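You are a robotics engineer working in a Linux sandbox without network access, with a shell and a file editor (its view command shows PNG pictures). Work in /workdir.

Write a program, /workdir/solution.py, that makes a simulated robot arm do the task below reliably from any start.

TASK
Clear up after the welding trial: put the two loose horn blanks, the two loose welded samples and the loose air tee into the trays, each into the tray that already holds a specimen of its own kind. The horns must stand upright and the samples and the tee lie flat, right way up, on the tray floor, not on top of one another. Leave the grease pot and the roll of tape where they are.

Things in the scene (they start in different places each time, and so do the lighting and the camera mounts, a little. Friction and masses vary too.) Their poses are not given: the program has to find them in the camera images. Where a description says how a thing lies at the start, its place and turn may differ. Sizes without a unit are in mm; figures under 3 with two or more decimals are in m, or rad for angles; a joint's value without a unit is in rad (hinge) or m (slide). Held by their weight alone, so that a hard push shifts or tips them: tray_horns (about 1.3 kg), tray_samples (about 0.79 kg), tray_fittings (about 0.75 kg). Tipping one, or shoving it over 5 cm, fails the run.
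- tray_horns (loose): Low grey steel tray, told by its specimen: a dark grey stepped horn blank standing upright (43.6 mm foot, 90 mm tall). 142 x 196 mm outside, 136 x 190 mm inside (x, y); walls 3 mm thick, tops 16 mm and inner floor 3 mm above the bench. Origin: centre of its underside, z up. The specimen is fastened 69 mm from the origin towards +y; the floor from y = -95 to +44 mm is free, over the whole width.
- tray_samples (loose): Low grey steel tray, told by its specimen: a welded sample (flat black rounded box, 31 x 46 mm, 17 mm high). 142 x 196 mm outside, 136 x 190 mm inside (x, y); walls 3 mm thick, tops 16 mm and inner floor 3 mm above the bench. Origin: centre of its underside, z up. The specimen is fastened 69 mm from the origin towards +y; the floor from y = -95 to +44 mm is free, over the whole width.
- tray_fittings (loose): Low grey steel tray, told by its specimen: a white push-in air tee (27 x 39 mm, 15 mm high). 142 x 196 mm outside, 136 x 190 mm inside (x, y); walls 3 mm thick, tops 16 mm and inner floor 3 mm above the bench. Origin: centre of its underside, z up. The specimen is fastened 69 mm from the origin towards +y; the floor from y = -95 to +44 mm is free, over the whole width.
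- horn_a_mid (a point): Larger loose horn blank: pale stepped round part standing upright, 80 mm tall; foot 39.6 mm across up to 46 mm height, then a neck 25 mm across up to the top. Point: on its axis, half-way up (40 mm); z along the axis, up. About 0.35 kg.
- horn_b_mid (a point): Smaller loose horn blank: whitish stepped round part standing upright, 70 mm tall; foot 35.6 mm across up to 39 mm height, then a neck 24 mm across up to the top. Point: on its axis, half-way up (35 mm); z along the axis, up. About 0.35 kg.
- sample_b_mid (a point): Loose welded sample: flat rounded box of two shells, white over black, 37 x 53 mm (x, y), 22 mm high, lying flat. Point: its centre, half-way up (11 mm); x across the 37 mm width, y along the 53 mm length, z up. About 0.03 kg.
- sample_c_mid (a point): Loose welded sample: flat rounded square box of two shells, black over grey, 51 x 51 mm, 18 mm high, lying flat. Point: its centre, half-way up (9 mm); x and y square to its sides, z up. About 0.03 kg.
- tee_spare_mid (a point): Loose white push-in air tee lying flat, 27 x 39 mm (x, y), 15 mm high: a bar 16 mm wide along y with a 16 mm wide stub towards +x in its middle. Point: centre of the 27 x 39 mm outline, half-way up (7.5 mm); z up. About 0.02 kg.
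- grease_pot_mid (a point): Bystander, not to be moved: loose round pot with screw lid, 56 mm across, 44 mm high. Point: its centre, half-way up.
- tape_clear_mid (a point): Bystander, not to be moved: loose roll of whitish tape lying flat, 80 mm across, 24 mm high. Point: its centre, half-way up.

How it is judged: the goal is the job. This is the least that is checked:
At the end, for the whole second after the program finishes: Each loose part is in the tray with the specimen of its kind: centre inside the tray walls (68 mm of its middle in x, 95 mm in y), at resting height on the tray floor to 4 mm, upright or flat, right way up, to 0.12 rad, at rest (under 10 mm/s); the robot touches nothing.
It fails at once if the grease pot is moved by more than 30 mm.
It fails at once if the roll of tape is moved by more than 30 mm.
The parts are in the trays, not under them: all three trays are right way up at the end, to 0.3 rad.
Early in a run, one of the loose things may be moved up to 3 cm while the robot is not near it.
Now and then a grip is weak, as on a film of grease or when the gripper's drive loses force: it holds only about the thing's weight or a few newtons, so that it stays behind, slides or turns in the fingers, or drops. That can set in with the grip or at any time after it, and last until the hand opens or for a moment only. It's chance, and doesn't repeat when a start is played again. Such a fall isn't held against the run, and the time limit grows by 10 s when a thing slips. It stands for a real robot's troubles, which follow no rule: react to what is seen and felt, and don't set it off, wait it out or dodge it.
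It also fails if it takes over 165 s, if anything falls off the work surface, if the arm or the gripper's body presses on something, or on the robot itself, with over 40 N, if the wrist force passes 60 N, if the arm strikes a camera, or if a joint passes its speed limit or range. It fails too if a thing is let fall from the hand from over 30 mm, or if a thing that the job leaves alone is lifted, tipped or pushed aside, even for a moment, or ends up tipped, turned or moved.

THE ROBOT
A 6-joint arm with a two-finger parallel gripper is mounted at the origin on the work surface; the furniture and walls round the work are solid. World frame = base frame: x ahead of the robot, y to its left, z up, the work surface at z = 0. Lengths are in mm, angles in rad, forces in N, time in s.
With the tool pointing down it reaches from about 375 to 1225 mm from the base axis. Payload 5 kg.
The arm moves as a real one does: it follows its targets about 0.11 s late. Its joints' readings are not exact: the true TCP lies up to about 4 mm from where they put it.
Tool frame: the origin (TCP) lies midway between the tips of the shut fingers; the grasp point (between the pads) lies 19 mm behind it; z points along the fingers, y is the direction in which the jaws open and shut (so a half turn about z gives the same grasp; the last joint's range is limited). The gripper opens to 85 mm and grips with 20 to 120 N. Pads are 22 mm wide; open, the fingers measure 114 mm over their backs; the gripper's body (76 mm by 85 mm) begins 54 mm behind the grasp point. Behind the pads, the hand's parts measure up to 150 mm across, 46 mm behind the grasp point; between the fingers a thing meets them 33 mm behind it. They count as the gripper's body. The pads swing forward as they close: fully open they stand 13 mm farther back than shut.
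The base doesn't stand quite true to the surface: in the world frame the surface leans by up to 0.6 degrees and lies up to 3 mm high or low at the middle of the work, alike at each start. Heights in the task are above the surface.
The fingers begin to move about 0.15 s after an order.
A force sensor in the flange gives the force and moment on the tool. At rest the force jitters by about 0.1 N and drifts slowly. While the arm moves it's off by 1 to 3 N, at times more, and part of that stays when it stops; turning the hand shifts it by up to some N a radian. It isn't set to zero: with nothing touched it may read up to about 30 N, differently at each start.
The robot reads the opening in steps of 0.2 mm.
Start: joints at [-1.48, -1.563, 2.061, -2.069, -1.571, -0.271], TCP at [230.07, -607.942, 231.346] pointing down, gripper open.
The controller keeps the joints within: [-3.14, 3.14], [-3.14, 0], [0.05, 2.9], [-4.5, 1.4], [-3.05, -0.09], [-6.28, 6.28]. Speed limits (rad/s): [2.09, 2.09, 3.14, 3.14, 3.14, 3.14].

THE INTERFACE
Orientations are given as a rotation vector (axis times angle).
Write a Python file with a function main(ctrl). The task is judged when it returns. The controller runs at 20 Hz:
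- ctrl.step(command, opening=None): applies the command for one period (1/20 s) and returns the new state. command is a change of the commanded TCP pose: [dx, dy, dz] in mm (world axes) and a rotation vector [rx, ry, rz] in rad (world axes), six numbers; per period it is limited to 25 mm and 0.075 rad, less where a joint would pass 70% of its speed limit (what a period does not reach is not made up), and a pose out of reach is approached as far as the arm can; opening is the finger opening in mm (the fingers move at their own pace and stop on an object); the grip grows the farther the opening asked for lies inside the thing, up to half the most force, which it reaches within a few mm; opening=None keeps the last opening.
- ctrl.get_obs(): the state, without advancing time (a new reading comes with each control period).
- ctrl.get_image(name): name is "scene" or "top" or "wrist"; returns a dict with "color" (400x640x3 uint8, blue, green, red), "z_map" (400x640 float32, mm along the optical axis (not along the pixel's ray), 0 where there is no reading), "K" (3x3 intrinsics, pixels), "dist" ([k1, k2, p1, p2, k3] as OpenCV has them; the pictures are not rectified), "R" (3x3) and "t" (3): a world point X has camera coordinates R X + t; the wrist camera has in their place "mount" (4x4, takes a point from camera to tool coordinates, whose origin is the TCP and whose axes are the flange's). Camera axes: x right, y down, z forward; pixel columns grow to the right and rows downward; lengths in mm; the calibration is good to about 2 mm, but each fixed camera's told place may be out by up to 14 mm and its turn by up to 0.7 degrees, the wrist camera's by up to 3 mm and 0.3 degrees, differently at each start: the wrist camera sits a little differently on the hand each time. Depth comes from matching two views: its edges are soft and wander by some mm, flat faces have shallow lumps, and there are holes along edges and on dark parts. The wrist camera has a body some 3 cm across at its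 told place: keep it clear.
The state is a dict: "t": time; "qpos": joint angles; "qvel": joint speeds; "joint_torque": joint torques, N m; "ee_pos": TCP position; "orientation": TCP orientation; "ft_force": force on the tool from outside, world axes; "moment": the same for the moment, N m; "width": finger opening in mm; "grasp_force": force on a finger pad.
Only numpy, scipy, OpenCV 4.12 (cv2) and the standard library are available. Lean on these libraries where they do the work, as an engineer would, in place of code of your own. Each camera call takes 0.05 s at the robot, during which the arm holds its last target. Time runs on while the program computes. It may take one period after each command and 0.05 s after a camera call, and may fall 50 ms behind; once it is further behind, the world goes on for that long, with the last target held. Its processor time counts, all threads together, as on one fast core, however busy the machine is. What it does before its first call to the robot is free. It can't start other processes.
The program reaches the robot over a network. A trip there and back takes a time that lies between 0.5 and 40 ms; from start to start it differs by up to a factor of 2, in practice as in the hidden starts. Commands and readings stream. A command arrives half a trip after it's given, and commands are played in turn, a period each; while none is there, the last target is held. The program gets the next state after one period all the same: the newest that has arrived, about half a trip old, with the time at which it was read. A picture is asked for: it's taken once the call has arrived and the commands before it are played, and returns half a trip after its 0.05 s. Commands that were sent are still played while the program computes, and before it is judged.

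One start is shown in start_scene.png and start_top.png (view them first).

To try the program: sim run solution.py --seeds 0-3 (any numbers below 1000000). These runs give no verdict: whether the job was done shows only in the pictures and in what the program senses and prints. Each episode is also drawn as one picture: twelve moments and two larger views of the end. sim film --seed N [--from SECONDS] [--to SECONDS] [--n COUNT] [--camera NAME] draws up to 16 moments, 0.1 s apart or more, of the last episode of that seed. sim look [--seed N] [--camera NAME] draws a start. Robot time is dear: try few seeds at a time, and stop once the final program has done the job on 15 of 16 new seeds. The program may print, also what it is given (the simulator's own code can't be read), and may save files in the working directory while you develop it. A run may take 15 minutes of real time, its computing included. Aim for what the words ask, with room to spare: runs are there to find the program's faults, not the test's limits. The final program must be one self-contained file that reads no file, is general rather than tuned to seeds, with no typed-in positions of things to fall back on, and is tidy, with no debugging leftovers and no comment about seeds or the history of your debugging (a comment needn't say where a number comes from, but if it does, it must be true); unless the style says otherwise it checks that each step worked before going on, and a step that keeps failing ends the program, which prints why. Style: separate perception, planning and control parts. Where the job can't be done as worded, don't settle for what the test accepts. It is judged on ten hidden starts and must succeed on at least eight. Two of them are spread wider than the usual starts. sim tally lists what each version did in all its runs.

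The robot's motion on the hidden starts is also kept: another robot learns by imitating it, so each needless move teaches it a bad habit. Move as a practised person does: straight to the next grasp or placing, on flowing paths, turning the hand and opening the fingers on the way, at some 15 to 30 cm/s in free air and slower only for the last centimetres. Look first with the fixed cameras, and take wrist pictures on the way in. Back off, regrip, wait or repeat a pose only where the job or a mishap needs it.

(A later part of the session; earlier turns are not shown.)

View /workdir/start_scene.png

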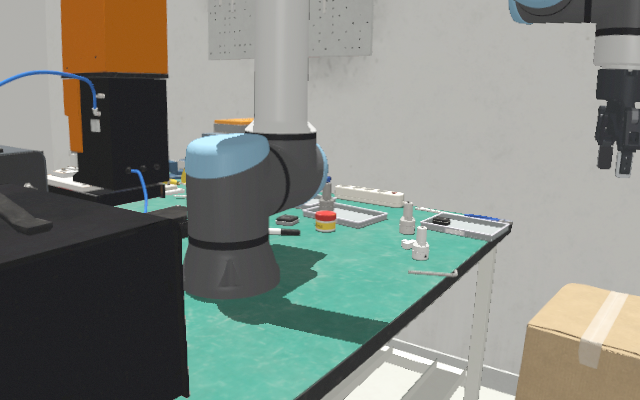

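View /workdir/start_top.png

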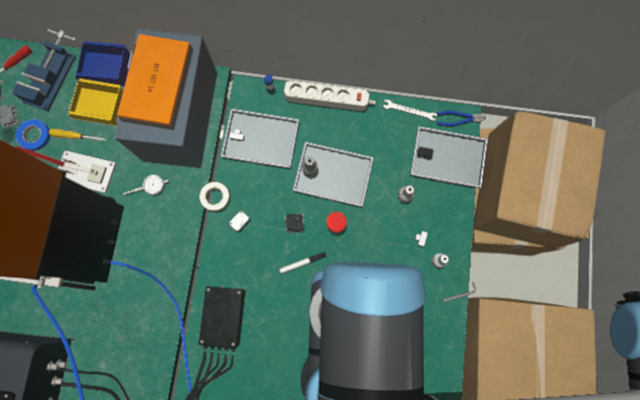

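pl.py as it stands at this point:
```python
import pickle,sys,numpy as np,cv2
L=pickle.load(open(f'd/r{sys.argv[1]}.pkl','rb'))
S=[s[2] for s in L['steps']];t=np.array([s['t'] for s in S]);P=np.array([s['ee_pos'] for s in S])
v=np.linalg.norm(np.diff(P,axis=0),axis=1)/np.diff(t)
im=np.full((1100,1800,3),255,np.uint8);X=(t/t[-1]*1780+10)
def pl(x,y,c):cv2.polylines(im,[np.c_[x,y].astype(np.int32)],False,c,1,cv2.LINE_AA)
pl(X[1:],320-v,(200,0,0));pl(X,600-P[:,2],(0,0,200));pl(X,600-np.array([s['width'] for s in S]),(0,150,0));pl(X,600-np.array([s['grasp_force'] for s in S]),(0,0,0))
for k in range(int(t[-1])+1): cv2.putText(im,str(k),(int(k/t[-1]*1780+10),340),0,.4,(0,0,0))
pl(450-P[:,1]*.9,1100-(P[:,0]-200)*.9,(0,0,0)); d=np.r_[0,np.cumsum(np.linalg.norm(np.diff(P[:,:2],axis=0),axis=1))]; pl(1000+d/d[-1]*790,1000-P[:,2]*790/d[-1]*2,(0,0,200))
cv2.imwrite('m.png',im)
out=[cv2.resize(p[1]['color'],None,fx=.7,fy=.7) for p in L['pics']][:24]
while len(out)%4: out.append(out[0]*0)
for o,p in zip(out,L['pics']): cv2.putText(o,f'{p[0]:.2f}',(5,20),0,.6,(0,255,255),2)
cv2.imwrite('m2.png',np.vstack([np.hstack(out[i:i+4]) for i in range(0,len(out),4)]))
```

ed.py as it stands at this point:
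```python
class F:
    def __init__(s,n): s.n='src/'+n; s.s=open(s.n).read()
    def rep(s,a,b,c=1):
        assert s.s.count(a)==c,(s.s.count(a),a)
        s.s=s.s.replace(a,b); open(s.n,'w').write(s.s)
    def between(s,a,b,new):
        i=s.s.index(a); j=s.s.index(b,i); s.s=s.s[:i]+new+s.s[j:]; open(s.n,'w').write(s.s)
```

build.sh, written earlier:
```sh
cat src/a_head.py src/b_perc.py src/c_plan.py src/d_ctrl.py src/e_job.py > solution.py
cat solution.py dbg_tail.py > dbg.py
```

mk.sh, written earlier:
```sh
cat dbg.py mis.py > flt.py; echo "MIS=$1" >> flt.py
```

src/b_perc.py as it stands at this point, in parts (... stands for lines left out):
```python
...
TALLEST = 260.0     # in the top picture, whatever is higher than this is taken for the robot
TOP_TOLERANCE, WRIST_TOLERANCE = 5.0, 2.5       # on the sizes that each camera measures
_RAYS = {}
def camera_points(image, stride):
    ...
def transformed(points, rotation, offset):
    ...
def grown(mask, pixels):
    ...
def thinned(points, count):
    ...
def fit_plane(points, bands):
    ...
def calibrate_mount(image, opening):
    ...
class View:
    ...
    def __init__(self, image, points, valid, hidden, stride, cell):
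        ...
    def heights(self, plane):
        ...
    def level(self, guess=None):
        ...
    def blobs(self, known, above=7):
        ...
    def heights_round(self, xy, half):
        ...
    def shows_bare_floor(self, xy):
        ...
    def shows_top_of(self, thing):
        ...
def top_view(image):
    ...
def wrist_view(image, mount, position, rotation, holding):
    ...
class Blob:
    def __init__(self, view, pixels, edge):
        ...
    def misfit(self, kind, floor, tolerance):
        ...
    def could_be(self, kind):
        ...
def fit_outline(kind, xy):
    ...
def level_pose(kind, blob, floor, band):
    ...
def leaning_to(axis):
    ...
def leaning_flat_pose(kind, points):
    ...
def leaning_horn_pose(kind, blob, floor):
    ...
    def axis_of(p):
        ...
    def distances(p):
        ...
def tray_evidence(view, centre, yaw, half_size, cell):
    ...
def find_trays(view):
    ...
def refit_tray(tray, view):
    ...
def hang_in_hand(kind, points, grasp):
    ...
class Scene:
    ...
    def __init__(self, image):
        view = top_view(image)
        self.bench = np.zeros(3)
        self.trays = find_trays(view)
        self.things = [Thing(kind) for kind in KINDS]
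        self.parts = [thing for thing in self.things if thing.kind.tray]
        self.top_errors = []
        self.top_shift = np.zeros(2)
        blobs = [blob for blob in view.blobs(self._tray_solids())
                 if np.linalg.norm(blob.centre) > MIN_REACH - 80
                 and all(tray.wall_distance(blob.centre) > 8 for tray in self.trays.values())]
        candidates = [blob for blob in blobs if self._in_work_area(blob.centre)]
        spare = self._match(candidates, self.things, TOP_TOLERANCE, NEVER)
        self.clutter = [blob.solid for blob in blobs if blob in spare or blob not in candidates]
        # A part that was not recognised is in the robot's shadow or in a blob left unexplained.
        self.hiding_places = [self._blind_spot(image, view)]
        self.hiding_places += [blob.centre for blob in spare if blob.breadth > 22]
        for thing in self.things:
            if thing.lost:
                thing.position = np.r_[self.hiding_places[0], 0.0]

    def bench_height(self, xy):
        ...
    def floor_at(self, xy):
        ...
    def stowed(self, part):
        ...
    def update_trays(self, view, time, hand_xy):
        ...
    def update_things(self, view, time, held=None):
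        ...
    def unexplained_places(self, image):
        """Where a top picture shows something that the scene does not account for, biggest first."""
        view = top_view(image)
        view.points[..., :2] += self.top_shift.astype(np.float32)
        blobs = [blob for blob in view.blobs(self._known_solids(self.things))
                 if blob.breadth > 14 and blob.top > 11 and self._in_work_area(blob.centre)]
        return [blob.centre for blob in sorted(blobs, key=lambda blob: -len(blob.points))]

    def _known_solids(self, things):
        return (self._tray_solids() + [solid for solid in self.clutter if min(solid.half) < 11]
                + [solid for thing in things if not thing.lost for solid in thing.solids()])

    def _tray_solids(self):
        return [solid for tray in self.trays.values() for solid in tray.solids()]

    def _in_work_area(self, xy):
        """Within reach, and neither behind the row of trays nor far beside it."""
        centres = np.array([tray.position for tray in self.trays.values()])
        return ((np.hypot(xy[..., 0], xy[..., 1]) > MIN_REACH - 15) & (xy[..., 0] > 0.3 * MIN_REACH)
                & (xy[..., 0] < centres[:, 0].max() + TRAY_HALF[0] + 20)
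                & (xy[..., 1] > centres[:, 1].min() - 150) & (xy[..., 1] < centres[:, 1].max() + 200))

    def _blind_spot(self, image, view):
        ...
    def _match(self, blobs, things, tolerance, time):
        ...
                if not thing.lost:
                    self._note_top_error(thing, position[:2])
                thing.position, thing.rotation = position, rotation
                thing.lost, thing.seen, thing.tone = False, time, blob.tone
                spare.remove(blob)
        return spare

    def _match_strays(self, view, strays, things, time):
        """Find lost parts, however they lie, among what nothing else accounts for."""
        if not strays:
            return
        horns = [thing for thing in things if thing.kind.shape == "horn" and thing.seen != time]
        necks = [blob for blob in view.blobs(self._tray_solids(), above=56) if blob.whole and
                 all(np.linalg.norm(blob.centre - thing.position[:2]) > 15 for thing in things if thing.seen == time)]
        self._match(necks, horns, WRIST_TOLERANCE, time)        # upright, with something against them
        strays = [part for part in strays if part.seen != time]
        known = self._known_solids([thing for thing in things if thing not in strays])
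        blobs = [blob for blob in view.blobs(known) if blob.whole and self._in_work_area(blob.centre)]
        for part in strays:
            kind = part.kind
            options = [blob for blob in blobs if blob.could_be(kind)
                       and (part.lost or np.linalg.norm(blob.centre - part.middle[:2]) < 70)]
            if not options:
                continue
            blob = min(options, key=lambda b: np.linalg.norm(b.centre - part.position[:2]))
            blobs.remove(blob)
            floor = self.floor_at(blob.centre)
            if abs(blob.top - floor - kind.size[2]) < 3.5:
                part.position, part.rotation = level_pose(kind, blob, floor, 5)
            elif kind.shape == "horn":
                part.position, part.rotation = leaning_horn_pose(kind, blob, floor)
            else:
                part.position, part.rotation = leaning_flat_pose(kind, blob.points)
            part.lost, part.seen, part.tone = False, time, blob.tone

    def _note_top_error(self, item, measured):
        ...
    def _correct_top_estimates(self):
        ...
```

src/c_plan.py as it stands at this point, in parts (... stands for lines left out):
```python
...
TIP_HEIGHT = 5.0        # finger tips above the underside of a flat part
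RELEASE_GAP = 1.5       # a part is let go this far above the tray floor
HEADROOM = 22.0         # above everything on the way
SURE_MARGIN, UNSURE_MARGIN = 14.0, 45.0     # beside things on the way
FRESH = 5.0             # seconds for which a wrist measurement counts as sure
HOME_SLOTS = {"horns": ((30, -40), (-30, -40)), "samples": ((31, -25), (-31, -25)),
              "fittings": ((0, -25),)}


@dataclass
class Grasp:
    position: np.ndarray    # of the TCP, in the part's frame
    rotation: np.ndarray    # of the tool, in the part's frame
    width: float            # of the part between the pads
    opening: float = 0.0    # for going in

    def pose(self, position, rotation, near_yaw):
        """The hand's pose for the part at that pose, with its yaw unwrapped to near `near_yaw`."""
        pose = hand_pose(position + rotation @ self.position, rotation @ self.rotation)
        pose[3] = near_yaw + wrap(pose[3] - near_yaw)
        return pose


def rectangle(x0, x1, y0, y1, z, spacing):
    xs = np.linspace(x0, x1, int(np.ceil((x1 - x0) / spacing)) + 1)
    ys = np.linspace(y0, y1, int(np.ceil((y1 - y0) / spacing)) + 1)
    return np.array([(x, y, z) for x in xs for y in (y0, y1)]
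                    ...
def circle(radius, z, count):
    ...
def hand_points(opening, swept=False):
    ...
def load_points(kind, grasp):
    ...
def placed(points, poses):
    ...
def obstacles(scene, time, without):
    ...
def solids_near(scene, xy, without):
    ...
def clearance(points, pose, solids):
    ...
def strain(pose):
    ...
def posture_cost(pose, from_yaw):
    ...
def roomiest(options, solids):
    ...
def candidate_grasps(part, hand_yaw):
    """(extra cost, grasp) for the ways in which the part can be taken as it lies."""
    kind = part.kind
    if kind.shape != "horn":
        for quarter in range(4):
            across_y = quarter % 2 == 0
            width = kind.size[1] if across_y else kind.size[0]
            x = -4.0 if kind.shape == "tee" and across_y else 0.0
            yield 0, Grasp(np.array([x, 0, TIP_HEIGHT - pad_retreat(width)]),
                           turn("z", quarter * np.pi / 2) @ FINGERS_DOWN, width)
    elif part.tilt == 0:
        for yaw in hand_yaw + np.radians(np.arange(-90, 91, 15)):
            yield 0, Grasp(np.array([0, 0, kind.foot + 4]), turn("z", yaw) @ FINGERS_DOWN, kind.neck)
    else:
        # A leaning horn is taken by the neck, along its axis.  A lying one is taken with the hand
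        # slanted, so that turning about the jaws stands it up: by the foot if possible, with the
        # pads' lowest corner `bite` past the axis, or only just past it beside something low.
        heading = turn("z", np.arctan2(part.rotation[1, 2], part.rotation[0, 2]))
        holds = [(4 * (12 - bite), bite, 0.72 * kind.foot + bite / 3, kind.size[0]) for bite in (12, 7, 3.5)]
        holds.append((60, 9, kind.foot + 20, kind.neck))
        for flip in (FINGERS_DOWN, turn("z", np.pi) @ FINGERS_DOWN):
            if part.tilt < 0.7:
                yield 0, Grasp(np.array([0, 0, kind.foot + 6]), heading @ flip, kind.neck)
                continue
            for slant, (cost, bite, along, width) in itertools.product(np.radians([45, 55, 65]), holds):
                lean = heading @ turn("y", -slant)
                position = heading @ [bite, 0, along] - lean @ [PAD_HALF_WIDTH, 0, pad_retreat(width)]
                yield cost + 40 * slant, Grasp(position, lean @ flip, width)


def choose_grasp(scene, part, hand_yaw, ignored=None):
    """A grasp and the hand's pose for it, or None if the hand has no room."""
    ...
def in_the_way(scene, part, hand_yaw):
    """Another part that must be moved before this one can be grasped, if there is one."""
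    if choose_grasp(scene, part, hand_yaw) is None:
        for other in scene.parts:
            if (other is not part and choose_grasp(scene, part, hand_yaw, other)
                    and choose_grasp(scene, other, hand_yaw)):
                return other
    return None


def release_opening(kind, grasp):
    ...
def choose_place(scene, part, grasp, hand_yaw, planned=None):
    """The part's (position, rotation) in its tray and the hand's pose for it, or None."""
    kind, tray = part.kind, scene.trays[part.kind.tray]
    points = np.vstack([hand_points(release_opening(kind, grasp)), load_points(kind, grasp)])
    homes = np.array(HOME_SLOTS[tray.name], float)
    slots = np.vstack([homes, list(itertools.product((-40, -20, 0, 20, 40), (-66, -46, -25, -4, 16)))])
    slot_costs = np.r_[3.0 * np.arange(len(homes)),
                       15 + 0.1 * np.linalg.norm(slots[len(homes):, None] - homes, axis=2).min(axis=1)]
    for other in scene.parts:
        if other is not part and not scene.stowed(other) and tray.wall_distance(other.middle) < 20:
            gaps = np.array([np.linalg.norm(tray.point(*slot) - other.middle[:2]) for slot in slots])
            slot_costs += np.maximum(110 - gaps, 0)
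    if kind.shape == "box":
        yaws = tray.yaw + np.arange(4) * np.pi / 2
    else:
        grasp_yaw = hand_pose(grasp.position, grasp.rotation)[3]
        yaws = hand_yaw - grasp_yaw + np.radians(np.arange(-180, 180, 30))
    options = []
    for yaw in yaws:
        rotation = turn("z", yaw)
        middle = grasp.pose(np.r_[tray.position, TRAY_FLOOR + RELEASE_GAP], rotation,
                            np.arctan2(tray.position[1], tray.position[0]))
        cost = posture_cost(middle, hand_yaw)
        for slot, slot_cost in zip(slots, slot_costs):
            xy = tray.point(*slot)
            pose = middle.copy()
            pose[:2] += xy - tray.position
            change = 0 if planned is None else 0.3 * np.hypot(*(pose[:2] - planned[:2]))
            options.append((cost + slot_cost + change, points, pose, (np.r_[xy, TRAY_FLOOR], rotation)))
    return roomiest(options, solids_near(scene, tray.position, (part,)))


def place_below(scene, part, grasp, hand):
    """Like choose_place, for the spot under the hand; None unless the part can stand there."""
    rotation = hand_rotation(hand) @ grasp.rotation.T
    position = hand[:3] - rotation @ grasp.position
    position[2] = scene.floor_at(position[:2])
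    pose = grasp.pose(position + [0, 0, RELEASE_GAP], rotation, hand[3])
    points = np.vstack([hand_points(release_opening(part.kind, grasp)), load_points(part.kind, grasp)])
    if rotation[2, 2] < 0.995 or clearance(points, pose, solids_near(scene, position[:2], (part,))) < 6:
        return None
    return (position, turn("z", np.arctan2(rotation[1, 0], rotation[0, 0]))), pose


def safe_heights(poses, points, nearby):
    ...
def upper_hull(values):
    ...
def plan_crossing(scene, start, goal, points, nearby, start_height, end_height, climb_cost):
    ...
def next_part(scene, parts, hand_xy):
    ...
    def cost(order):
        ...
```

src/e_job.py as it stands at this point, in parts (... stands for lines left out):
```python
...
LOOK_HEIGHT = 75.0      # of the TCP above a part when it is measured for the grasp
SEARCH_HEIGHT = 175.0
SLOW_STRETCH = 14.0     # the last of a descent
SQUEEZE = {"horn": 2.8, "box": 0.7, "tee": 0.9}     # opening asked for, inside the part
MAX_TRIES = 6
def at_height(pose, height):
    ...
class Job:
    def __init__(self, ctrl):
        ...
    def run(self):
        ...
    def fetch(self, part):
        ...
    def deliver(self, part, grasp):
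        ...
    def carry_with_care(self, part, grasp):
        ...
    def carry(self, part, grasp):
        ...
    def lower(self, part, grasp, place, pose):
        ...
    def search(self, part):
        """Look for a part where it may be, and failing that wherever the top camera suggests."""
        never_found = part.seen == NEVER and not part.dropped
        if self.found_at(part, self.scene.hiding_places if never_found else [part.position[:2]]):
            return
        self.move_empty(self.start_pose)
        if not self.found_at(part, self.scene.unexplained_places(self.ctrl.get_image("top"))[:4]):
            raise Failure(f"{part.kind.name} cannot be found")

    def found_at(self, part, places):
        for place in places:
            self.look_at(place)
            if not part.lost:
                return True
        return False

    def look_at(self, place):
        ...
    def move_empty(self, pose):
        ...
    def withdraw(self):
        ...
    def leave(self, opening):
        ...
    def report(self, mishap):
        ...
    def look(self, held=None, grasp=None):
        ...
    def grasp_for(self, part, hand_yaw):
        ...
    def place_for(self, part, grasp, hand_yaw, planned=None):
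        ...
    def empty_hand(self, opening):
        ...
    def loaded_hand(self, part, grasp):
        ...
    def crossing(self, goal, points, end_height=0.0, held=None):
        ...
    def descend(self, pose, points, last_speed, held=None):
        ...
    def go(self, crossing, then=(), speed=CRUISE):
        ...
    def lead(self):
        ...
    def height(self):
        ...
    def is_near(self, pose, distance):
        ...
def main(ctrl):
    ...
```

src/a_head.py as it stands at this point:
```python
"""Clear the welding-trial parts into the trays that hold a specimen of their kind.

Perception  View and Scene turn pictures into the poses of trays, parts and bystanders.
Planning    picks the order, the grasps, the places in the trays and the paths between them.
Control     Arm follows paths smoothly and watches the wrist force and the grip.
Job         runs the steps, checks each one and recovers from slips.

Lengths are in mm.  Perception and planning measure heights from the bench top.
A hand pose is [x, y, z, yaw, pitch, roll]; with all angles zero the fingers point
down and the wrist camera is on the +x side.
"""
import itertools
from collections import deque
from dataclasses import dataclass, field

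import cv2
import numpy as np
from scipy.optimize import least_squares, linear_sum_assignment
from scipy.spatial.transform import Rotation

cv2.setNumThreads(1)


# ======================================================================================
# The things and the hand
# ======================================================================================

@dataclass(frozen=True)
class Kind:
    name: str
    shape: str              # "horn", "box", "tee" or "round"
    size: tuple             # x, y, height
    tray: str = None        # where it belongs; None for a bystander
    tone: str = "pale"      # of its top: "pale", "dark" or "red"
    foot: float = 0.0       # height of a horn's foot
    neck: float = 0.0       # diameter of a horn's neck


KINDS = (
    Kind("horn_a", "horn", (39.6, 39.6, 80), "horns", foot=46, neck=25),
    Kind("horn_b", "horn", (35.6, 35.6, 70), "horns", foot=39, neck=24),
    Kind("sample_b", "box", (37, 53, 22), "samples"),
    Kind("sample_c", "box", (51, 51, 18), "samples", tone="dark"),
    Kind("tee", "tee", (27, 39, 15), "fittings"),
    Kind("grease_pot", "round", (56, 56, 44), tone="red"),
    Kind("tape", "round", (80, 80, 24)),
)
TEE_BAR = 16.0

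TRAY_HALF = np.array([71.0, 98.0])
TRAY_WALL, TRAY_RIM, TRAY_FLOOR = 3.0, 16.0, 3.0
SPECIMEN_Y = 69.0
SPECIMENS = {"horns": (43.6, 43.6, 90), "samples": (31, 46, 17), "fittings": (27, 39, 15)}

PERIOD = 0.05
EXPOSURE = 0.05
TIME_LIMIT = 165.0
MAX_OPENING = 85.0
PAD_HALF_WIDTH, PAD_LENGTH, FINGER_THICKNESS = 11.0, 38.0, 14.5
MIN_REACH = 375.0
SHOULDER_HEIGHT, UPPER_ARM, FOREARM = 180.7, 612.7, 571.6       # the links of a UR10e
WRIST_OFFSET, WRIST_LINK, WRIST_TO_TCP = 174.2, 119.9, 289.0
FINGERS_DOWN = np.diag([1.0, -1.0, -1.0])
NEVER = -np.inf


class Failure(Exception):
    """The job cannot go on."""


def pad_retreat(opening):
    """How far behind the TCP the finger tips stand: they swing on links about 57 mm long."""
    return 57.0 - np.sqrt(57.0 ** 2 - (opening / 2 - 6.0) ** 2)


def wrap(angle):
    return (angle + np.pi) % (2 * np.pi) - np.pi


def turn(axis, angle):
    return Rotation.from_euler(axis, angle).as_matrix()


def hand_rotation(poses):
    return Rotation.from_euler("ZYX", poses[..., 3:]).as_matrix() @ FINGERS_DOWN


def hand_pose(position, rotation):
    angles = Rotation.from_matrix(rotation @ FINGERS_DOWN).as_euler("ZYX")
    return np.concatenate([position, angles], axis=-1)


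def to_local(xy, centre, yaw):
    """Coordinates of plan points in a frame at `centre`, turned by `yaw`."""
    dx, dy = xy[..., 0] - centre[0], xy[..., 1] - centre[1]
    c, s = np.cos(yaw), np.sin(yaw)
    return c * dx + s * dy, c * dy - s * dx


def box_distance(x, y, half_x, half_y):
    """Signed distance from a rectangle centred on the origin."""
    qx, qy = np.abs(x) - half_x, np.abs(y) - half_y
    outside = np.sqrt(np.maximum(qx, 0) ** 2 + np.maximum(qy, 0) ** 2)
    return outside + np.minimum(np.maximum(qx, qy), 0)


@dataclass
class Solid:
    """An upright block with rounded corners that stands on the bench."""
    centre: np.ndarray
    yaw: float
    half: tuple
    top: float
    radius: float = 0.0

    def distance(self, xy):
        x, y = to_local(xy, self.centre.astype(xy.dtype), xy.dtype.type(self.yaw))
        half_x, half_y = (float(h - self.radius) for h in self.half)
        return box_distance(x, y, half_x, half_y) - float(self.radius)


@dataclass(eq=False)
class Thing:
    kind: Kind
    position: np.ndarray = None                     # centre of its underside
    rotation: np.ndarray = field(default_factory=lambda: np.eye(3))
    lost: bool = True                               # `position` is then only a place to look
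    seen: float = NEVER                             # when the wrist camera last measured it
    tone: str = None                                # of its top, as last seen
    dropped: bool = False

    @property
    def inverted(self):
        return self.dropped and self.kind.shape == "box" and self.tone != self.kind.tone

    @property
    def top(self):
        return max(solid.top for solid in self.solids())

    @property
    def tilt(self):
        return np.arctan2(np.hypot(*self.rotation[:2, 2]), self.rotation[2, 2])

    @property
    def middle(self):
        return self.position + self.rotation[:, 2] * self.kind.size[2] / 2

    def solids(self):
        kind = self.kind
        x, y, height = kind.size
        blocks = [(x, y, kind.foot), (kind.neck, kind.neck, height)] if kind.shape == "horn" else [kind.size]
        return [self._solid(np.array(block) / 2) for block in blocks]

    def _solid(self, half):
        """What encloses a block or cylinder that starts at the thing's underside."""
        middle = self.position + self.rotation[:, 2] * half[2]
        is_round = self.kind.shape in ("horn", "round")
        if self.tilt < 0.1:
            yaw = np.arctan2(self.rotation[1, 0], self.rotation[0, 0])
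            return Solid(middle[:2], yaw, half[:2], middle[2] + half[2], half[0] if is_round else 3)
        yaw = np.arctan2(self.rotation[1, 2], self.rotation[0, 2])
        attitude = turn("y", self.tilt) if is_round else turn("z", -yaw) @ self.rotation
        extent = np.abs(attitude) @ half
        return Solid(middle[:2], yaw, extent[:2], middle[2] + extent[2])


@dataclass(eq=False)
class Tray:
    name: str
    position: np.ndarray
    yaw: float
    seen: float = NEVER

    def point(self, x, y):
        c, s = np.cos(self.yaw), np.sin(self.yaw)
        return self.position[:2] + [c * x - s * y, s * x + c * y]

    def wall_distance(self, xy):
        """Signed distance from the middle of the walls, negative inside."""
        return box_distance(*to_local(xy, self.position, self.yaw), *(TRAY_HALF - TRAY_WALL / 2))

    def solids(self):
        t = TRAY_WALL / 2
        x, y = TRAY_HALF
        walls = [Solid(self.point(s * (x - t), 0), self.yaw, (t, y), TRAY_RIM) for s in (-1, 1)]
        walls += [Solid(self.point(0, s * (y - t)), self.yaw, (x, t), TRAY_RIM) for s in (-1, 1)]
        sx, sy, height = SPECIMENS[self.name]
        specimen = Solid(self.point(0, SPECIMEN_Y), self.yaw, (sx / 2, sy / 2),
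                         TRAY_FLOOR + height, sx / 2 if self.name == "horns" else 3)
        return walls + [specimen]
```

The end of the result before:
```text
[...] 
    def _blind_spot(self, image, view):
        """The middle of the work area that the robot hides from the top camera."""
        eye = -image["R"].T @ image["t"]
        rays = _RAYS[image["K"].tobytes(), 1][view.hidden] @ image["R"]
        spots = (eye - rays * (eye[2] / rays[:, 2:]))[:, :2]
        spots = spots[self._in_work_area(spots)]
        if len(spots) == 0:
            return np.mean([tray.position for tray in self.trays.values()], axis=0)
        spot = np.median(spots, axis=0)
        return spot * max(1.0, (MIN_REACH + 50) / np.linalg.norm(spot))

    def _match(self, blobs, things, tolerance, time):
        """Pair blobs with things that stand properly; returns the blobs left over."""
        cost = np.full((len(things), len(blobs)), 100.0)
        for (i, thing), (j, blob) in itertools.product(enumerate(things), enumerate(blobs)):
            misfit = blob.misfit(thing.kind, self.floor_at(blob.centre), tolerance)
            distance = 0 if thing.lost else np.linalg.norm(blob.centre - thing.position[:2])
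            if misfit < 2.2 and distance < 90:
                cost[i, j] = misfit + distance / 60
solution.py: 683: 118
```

```bash
cd /workdir; python3 pl.py 1; cp m2.png m3.png; python3 pl.py 0; python3 -c "
import cv2,numpy as np
a=cv2.imread('m3.png')[560:840];b=cv2.imread('m2.png');cv2.imwrite('m.png',np.vstack([a,b]))"
```

View /workdir/m.png

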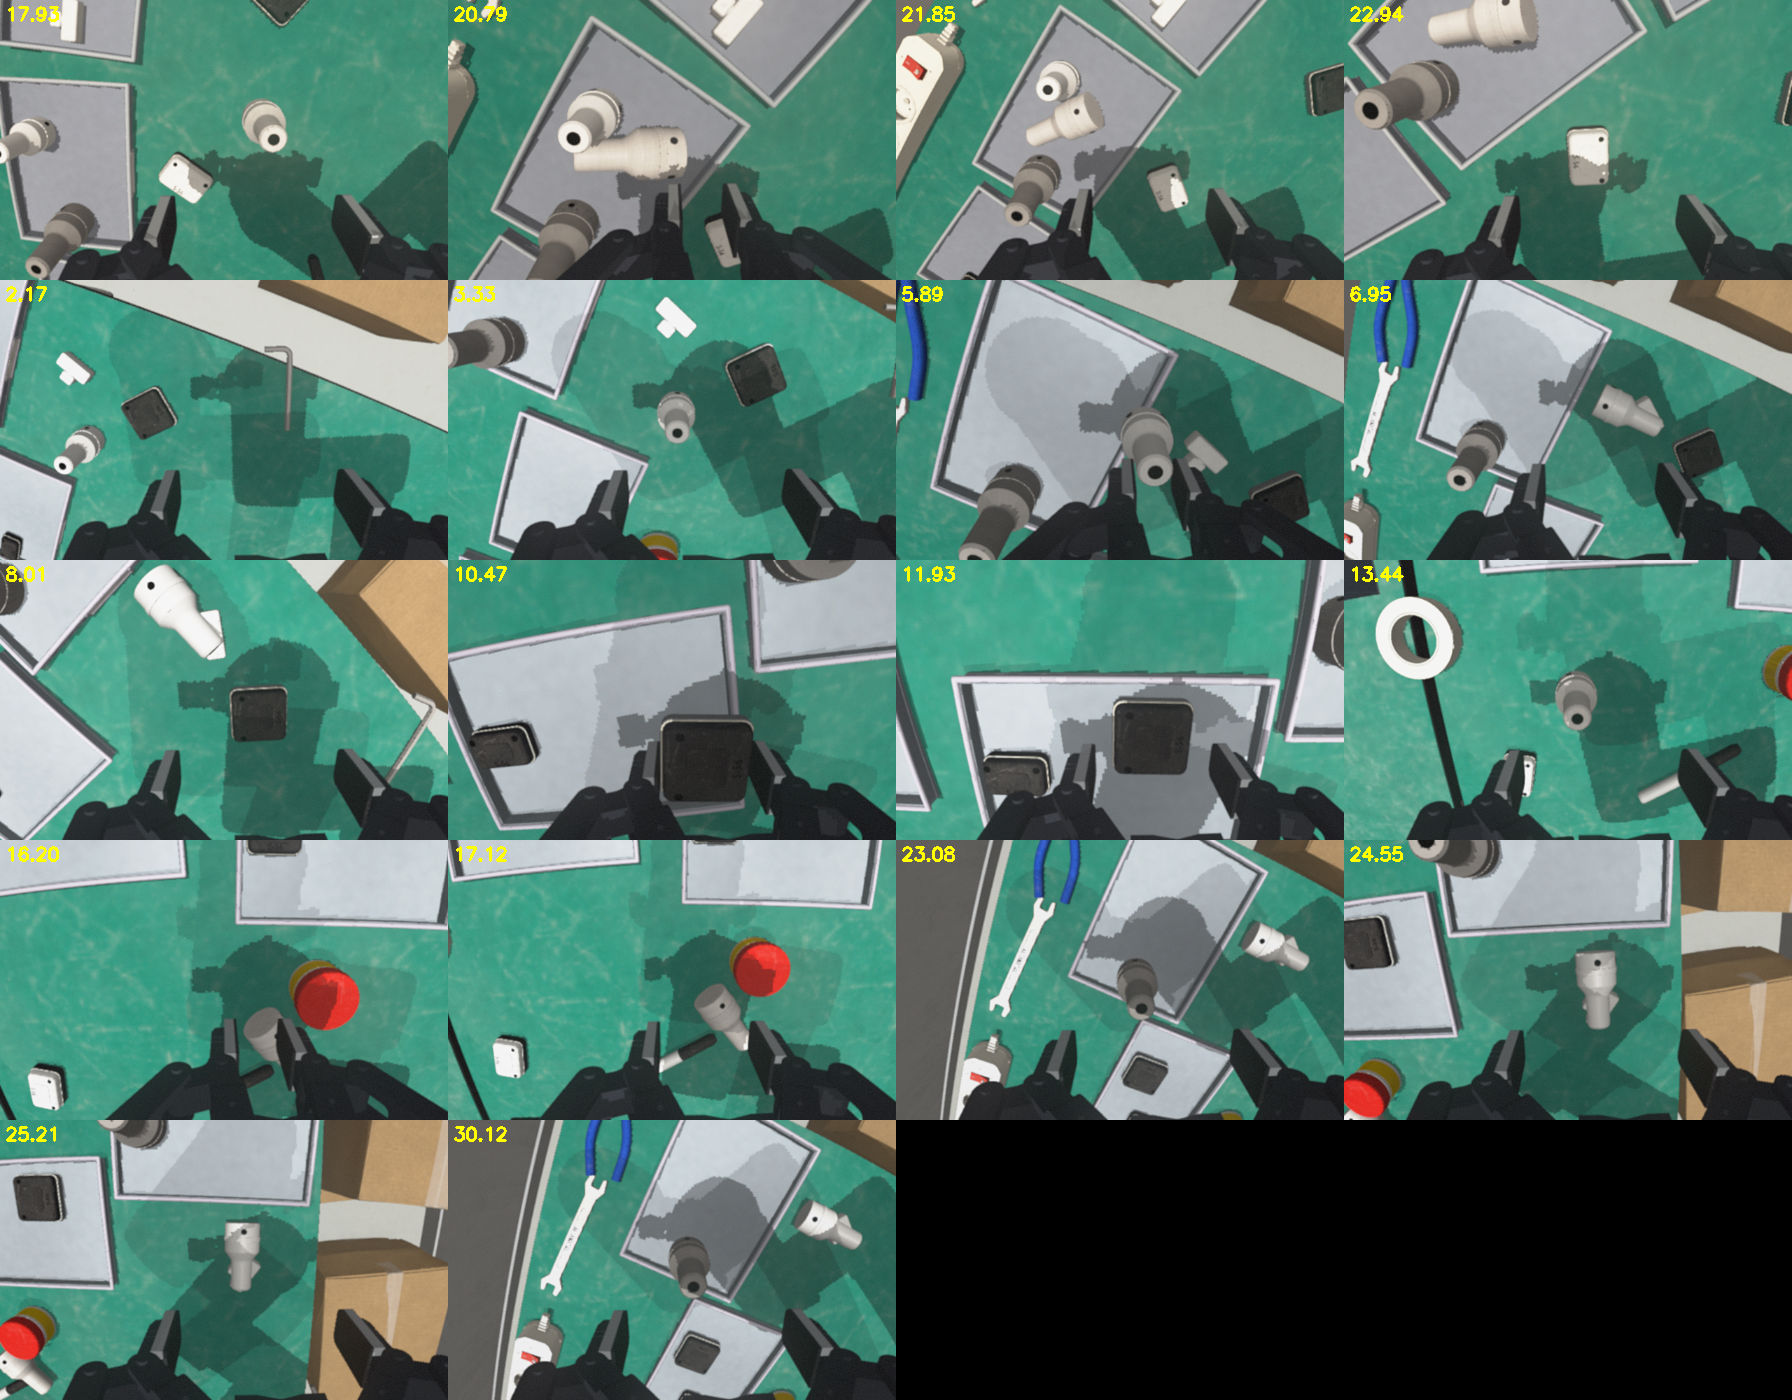

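```bash
cd /workdir; python3 - <<'E'
from ed import F
f=F('b_perc.py')
f.between("    def _match_strays","            if not options:",'''    def _match_strays(self, view, strays, things, time):
        """Find lost or leaning parts, however they lie, among what nothing else accounts for."""
        if not strays:
            return
        # A horn that stands with something against it is still told by its neck.
        measured = [thing.position[:2] for thing in things if thing.seen == time]
        necks = [blob for blob in view.blobs(self._tray_solids(), above=56)
                 if blob.whole and all(np.linalg.norm(blob.centre - xy) > 15 for xy in measured)]
        horns = [thing for thing in things if thing.kind.shape == "horn" and thing.seen != time]
        self._match(necks, horns, WRIST_TOLERANCE, time)
        strays = sorted((part for part in strays if part.seen != time), key=lambda part: part.lost)
        known = self._known_solids([thing for thing in things if thing not in strays])
        blobs = [blob for blob in view.blobs(known) if blob.whole]
        for part in strays:
            kind, reach = part.kind, 170 if part.lost else 60
            options = [blob for blob in blobs
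                       if blob.could_be(kind) and np.linalg.norm(blob.centre - part.middle[:2]) < reach]
''')
f.rep("np.linalg.norm(b.centre - part.position[:2])","np.linalg.norm(b.centre - part.middle[:2])")
f.rep('''    def _in_work_area(self, xy):
        """Within reach, and neither''','''    def _in_work_area(self, xy, nearest=MIN_REACH - 15):
        """Within reach, and neither''')
f.rep("> MIN_REACH - 15) &","> nearest) &")
f.rep("and blob.top > 11 and self._in_work_area(blob.centre)]","and blob.top > 11 and self._in_work_area(blob.centre, 320)]")
f.rep('''        # A part that was not recognised''','''        # A part that was not recognised''')
f=F('c_plan.py')
f.rep('''    opening: float = 0.0    # for going in
''','''    opening: float = 0.0    # for going in

    @property
    def is_square_on(self):
        """Whether the hand is square to a horn's axis; it can then only lay the horn down again."""
        return abs(self.rotation[2, 2]) < 0.1
''')
f.rep('''        # pads' lowest corner `bite` past the axis, or only just past it beside something low.
''','''        # pads' lowest corner `bite` past the axis, or only just past it beside something low.
        # Where a slanted hand has no room, it is taken from above, to be laid down better.
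''')
f.rep('''                yield cost + 40 * slant, Grasp(position, lean @ flip, width)
''','''                yield cost + 40 * slant, Grasp(position, lean @ flip, width)
            for bite in (12, 7, 3.5):
                position = heading @ [bite + pad_retreat(kind.size[0]), 0, 0.72 * kind.foot]
                yield 200 - 4 * bite, Grasp(position, heading @ turn("y", -np.pi / 2) @ flip, kind.size[0])
''')
f.between("    if kind.shape == \"box\":\n        yaws =","def place_below",'''    base = np.array([0, 0, TRAY_FLOOR])     # of the part, from its slot
    if grasp.is_square_on:                  # lay the horn down with its neck away from the specimen
        heading = np.arctan2(part.rotation[1, 2], part.rotation[0, 2])
        rotations = [turn("z", tray.yaw - np.pi / 2) @ turn("y", np.pi / 2) @ turn("z", -heading)]
        base = base + [0, 0, kind.size[0] / 2] - rotations[0][:, 2] * kind.size[2] / 2
    elif kind.shape == "box":
        rotations = turn("z", tray.yaw + np.arange(4) * np.pi / 2)
    else:
        grasp_yaw = hand_pose(grasp.position, grasp.rotation)[3]
        rotations = turn("z", hand_yaw - grasp_yaw + np.radians(np.arange(-180, 180, 30)))
    options = []
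    for rotation in rotations:
        middle = grasp.pose(base + np.r_[tray.position, RELEASE_GAP], rotation,
                            np.arctan2(tray.position[1], tray.position[0]))
        cost = posture_cost(middle, hand_yaw)
        for slot, slot_cost in zip(slots, slot_costs):
            xy = tray.point(*slot)
            pose = middle.copy()
            pose[:2] += xy - tray.position
            change = 0 if planned is None else 0.3 * np.hypot(*(pose[:2] - planned[:2]))
            options.append((cost + slot_cost + change, points, pose, (base + np.r_[xy, 0], rotation)))
    return roomiest(options, solids_near(scene, tray.position, (part,)))


''')
f.rep('''    if choose_grasp(scene, part, hand_yaw) is None:
        for other in scene.parts:
            if (other is not part and choose_grasp(scene, part, hand_yaw, other)
                    and choose_grasp(scene, other, hand_yaw)):
                return other
    return None
''','''    def rank(thing, ignored=None):
        choice = choose_grasp(scene, thing, hand_yaw, ignored)
        return 0 if choice is None else 1 if choice[0].is_square_on else 2

    as_it_lies = rank(part)
    if as_it_lies < 2:
        for other in scene.parts:
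            near = other is not part and np.linalg.norm((other.middle - part.middle)[:2]) < 80
            if near and rank(part, other) > as_it_lies and rank(other) == 2:
                return other
    return None
''')
f=F('e_job.py')
f.between("        never_found =","        self.move_empty(self.start_pose)",'''        xy = part.position[:2]
        places = [xy, xy * (1 - 50 / np.linalg.norm(xy))]       # the second shows what the fingers hid
        if self.found_at(part, places if part.dropped or part.seen > NEVER or part.tone
                         else self.scene.hiding_places):
            return
''')
f.rep("places if part.dropped or part.seen > NEVER or part.tone\n                         else self.scene.hiding_places","places if part.tone else self.scene.hiding_places")
f.rep('''            self.look_at(place)
            if not''','''            part.position, part.rotation = np.r_[place, 0.0], np.eye(3)
            self.look_at(place)
            if not''')
f=F('a_head.py')
f.rep("# of its top, as last seen","# of its top; None if it was never recognised")
E
sh build.sh; rm d/r*; sh mk.sh "{'horn_a':(-25,-62,17,.8,1.57)}"; echo VERB=True >> flt.py; sim run flt.py --seeds 1 | cut -c1-190;  cat dbg.py fault.py > flt.py; echo "WHEN={'horn_a':(.9,99,-.9),'horn_b':(.7,99,-1.3)}" >> flt.py; sim run flt.py --seeds 4 | cut -c1-190
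```

```text
seed 1: ran (57.34 s, 0.2 s of it while the program computed)
  peaks (forces smoothed over 0.04 s; joint_speed as a share of its limit): {'wrist_N': 4.75, 'joint_speed': 0.36}
  printed:
     2.02 look [ 315.2 -277.1  131.3]   bench 4.3 horn_b [ 327.9 -295.7    0. ]; sample_c [ 427.5 -224.4    0. ]  
    3.38 grip 24 -> True 21.5 14 [ 327.9 -295.7   48.1]
     5.58 look [625.6 -70.   86.6] held hang 0.8 bench 5.0  Tfittings [ 631.5 -230. ] 0.006; Thorns [625.7  -5.4] 0.089 
     7.09 look [649.7 -44.2 101.4]   bench 4.9 horn_b [658.5 -43.6   3. ] Thorns [626.7  -4.7] 0.086 
     8.16 look [435.  -77.5 143.4]   bench 3.2 horn_a [425.1 -95.6   0. ]; sample_b [492.3 -18.3   0. ]  
    9.46 grip 25 -> True 22.9 26 [425.1 -95.6  53.9]
     12.28 look [596.1 -44.8  95.8] held hang 0.4 bench 5.0 horn_b [658.5 -43.6   3. ]; sample_b [496.8 -15.4   0. ] Thorns [629.  -34.1] 0.086 
     14.73 look [605.1 -60.3 109.9]   bench 5.2  Tfittings [ 630.4 -228.3] 0.002; Thorns [632.8 -86.7] 0.077 
    14.8 s: horn_a is not seen to stand where it was put
     15.99 look [ 598.2 -111.8  177.8]   bench 5.4 horn_b [657.3 -42.    3. ]; sample_b [494.3 -16.7   0. ] Tfittings [ 630.7 -229.8] 0.006 LOST
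     16.60 look [ 553.9 -107.9  180.2]   bench 5.0 horn_b [656.7 -42.2   3. ]; sample_b [494.6 -17.    0. ] Tfittings [ 630.4 -229.9] 0.006 LOST
     22.68 look [617.3  77.1 178.4]   bench 4.0 horn_a [620.4  66.9  12.9] tilt 0.01; horn_b [656.7 -42.2   3. ]; sample_b [497.  -14.9   0. ] Tsamples [600.9 223.2] -0.022 
       grasp [620.   67.   64.9] [-18.9  -0.5   0. ] 25 51
     23.54 look [620.   70.9 173.7]   bench 4.3 horn_b [659.9 -40.4   3. ]; sample_b [496.2 -14.9   0. ] Tsamples [600.2 222.4] -0.019; Thorns [628.9 -31.7] 0.086 
    23.6 s: horn_a is not where it was seen
     24.05 look [604.1  72.5 178.2]   bench 4.1 horn_a [608.8 -70.8  22.8] tilt 1.57; horn_b [659.6 -39.7   3. ] Tsamples [600.  222.7] -0.020; Thorns [626.2  -3. ] 0.086 
     25.06 look [499.7 -11.9  93.7]   bench 3.6 sample_b [495.5 -15.8   0. ] Thorns [625.4  -4.1] 0.088 
    26.21 grip 37 -> True 36.6 20 [495.5 -15.8   7.9]
     27.57 look [605.1 178.2  44.5] held hang 0.6 bench 2.8  Tsamples [600.4 223.5] -0.019; Thorns [626.5  -1.3] 0.088 
     29.03 look [621.2 198.8  50.3]   bench 3.9 sample_b [630.1 198.5   3. ] Tsamples [600.6 224. ] -0.018 
     30.20 look [379.7 222.8  76.5]   bench 0.4 tee [378.6 226.2   0. ]  
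    31.50 grip 27 -> True 26.6 23 [378.6 226.2   5.5]
     34.11 look [ 615.4 -226.    53.3] held hang 0.2 bench 5.9  Tfittings [ 631.3 -230.7] 0.003 
     35.52 look [ 622.5 -254.4   46.7]   bench 6.2 tee [ 631. -256.    3.] Tfittings [ 631.5 -231. ] 0.004 
     36.48 look [ 430.8 -224.9   84.3]   bench 4.4 sample_c [ 430.2 -222.3    0. ]  
    37.58 grip 51 -> True 50.6 19 [ 430.2 -222.3    6.6]
     39.64 look [549.8 168.2  49.8] held hang 0.4 bench 2.4 sample_b [630.1 198.5   3. ] Tsamples [600.9 225.3] -0.014 
     41.16 look [571.  196.8  55.6]   bench 3.9 sample_b [630.1 198.3   3. ]; sample_c [569.5 200.8   3. ] Tsamples [600.5 223.9] -0.020 
     42.47 look [658.8 -37.2 139. ]   bench 5.1 horn_a [608.5 -71.3  22.8] tilt 1.57; horn_b [660.1 -41.1   3. ]; sample_b [630.6 194.9   3. ]; sample_c [568.8 197.3   3. ] Thorns [626.3  -4
    43.77 grip 24 -> True 21.5 18 [660.1 -41.1  51.8]
     44.52 look [668.2 -58.8  94.7] held hang 0.7 bench 5.2 sample_c [568.8 197.3   3. ] Tfittings [ 632.  -228.5] 0.005; Thorns [626.6  -4.3] 0.086 
       grasp [612.2 -44.4  15.7] [-97.8 -35.    0. ] 39.6 57.6
     46.03 look [671.  -65.8  99.7]   bench 5.3 horn_b [672.1 -66.8   3. ] Tfittings [ 632.1 -228.2] -0.001; Thorns [626.9  -4.3] 0.085 
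     47.45 look [621.2 -36.  120.2]   bench 4.9 horn_a [608.9 -66.9  22.8] tilt 1.57; horn_b [669.5 -68.5   3. ] Thorns [626.2  -4.5] 0.080 
       grasp [613.2 -40.1  15.7] [-99.2 -35.    0. ] 39.6 57.6
    49.60 grip 39.6 -> True 38.4 15 [613.2 -40.1  20.9]
       place [600.6 -39.8  31.6] [-99.2  55.   -0. ]
     52.12 look [602.2 -39.8  71.8] held hang 0.0 bench 4.0  Thorns [624.9  -6. ] 0.090 
       place [599.7 -41.6  31.6] [-99.2  55.   -0. ]
     54.23 look [599.8 -41.7 113.9]   bench 4.0  Thorns [624.6  -6.2] 0.090 
    54.3 s: horn_a is not seen to stand where it was put
     55.93 look [593.1 -29.6 177.3]   bench 4.7 horn_a [598.8 -49.9   3. ]; horn_b [669.1 -68.4   3. ]; sample_c [570.2 197.3   3. ] Thorns [626.   -4.7] 0.087 
    horn_a [-31.  -42.6]; horn_b [ 37.4 -67.2]; sample_b [ 30.7 -28.4]; sample_c [-29.8 -27.1]; tee [ -1.  -27.8]; shift [ 10.4 -21.4] mount [1.8 1.2 2.1]
    All five parts are in their trays.
    gaps []
    saved 0
seed 1 drawn, picture: /workdir/pics/film_42_1.png
1 run
seed 4: ran (55.06 s, 0.12 s of it while the program computed)
  peaks (forces smoothed over 0.04 s; joint_speed as a share of its limit): {'wrist_N': 4.83, 'joint_speed': 0.46}
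  printed:
    hiding sample_c [ 384.8 -217.4    0. ] [array([ 317.2, -282.9])]
     1.93 look [ 309.4 -267.1  175.5]   bench 4.4 horn_b [ 459.1 -164.8    0. ]; sample_c [ 398.3 -225.8    0. ]; tee [ 495.2 -241.9    0. ]  
     3.09 look [ 457.8 -165.8  133.5]   bench 4.6 horn_b [ 463.1 -163.7    0. ]; sample_c [ 401.5 -224.7    0. ]; tee [ 497.2 -241.9    0. ] Tsamples [547.5  -4.7] -0.061 
    4.29 grip 24 -> True 21.5 16 [ 463.1 -163.7   48.2]
    5.04 INJECT horn_b
    5.4 s: the grip went slack
    6.0 s: the part is no longer held
     6.72 look [ 549.1 -232.5  177.1]   bench 5.7 horn_b [ 546.3 -243.    17. ] tilt 1.42 Thorns [ 634.8 -222.5] -0.084 
     7.78 look [ 405.4 -224.8   89.2]   bench 4.6 horn_b [ 543.2 -243.    17.5] tilt 1.42; sample_c [ 402.1 -224.8    0. ]  
    8.88 grip 51 -> True 50.6 19 [ 402.1 -224.8    6.8]
     10.24 look [556.3 -54.3  43.7] held hang 0.5 bench 4.2  Tsamples [550.3  -1.8] -0.060; Thorns [ 637.6 -217.9] -0.079 
     11.70 look [574.5 -19.5  50.4]   bench 4.2 sample_c [579.6 -28.    3. ] Tsamples [550.3  -2.4] -0.064 
     13.21 look [405.6 258.3 140.2]   bench 1.1 horn_a [406.5 261.4   0. ]; tape [472.9 413.2   0. ]  
    14.41 grip 25 -> True 22.6 19 [406.5 261.4  51.7]
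    15.36 INJECT horn_a
    15.7 s: the grip went slack
    16.3 s: the part is no longer held
     16.88 look [416.2  97.2 174. ]   bench 3.4 horn_a [382.   83.2  19.8] tilt 1.57; sample_b [308.6 329.8   0. ]; grease_pot [418.2  27.9   0. ] Tsamples [548.  -1.] -0.065 
     17.74 look [352.5  66.7 122.7]   bench 2.3 horn_a [382.5  83.1  19.8] tilt 1.57; grease_pot [416.5  28.7   0. ]  
    19.29 grip 39.6 -> True 37.3 23 [353.5  67.1   9. ]
     21.95 look [ 598.4 -250.5   70.8] held hang 0.0 bench 6.1  Thorns [ 634.1 -221.3] -0.081 
     23.97 look [ 627.4 -259.8   72.3]   bench 7.6 horn_a [ 632.1 -226.3   22.8] tilt 1.57; horn_b [ 541.6 -243.3   17.7] tilt 1.42 Thorns [ 634.5 -221.4] -0.086 
     25.32 look [ 516.5 -243.2  118.7]   bench 5.6 horn_b [ 545.2 -243.3   17.1] tilt 1.42; sample_c [579.6 -28.    3. ] Thorns [ 634.2 -221.6] -0.083 
    27.43 grip 35.6 -> True 33.3 26 [ 521.2 -242.8   22. ]
     29.68 look [ 584.1 -204.2   90.2] held hang 0.0 bench 5.5 tee [ 487.  -243.1    0. ] Thorns [ 636.4 -206.3] -0.079 
     32.04 look [ 593.1 -185.   102.4]   bench 5.1   
    32.1 s: horn_b is not seen to stand where it was put
     33.21 look [ 591.6 -169.3  176.2]   bench 6.2 horn_b [ 597.6 -185.3    3. ]; sample_c [579.5 -31.5   3. ]; tee [ 486.2 -242.     0. ] Tsamples [549.5  -5.4] -0.061; Thorns [ 635.6 -222.
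     34.27 look [ 489.5 -239.7   88.8]   bench 5.3 horn_b [ 595.  -185.3    3. ]; sample_c [577.7 -30.9   3. ]; tee [ 485.6 -242.     0. ] Thorns [ 634.2 -222.2] -0.086 
    35.37 grip 27 -> True 26.6 22 [ 485.6 -242.    10.5]
     37.52 look [589.7 183.   46.4] held hang 0.6 bench 2.9  Tsamples [550.7  -0.7] -0.066; Tfittings [599.2 240. ] -0.005 
     38.94 look [590.5 218.5  43.1]   bench 3.7 tee [598.3 214.9   3. ] Tfittings [599.2 241.2] -0.005 
     40.30 look [311.8 328.7  83.5]   bench -0.3 sample_b [309.7 333.6   0. ]  
    41.45 grip 37 -> True 36.6 20 [309.7 333.6   3.9]
     43.41 look [502.8   3.   69.1] held hang 0.2 bench 3.4 sample_c [577.7 -30.9   3. ] Tsamples [549.1  -1.8] -0.064 
     44.92 look [519.6 -31.   53.4]   bench 3.8 sample_b [516.  -24.3   3. ]; sample_c [578.6 -28.    3. ] Tsamples [549.5  -2.6] -0.067 
     46.48 look [ 627.9 -263.5  123.9]   bench 6.8 horn_a [ 634.  -222.3   22.8] tilt 1.57; horn_b [ 597.  -187.4    3. ] Thorns [ 635.7 -223.6] -0.090 
    48.83 grip 39.6 -> True 37.3 19 [ 631.7 -250.3   24.7]
     51.19 look [ 659.3 -267.7   76.4] held hang 0.0 bench 7.0  Thorns [ 635.3 -221.5] -0.082 
     53.30 look [ 664.4 -268.8  118.2]   bench 6.9 horn_a [ 661.9 -263.8    3. ] Thorns [ 633.9 -221.1] -0.066 
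    horn_a [ 30.8 -40.8]; horn_b [-39.   31.2]; sample_b [-32.1 -23.9]; sample_c [ 30.6 -23.5]; tee [ -0.7 -26.3]; shift [11.2 -4.7] mount [ 0.4 -1.1 -1.2]
    All five parts are in their trays.
    gaps []
    saved 1
seed 4 drawn, picture: /workdir/pics/film_43_4.png
1 run
```

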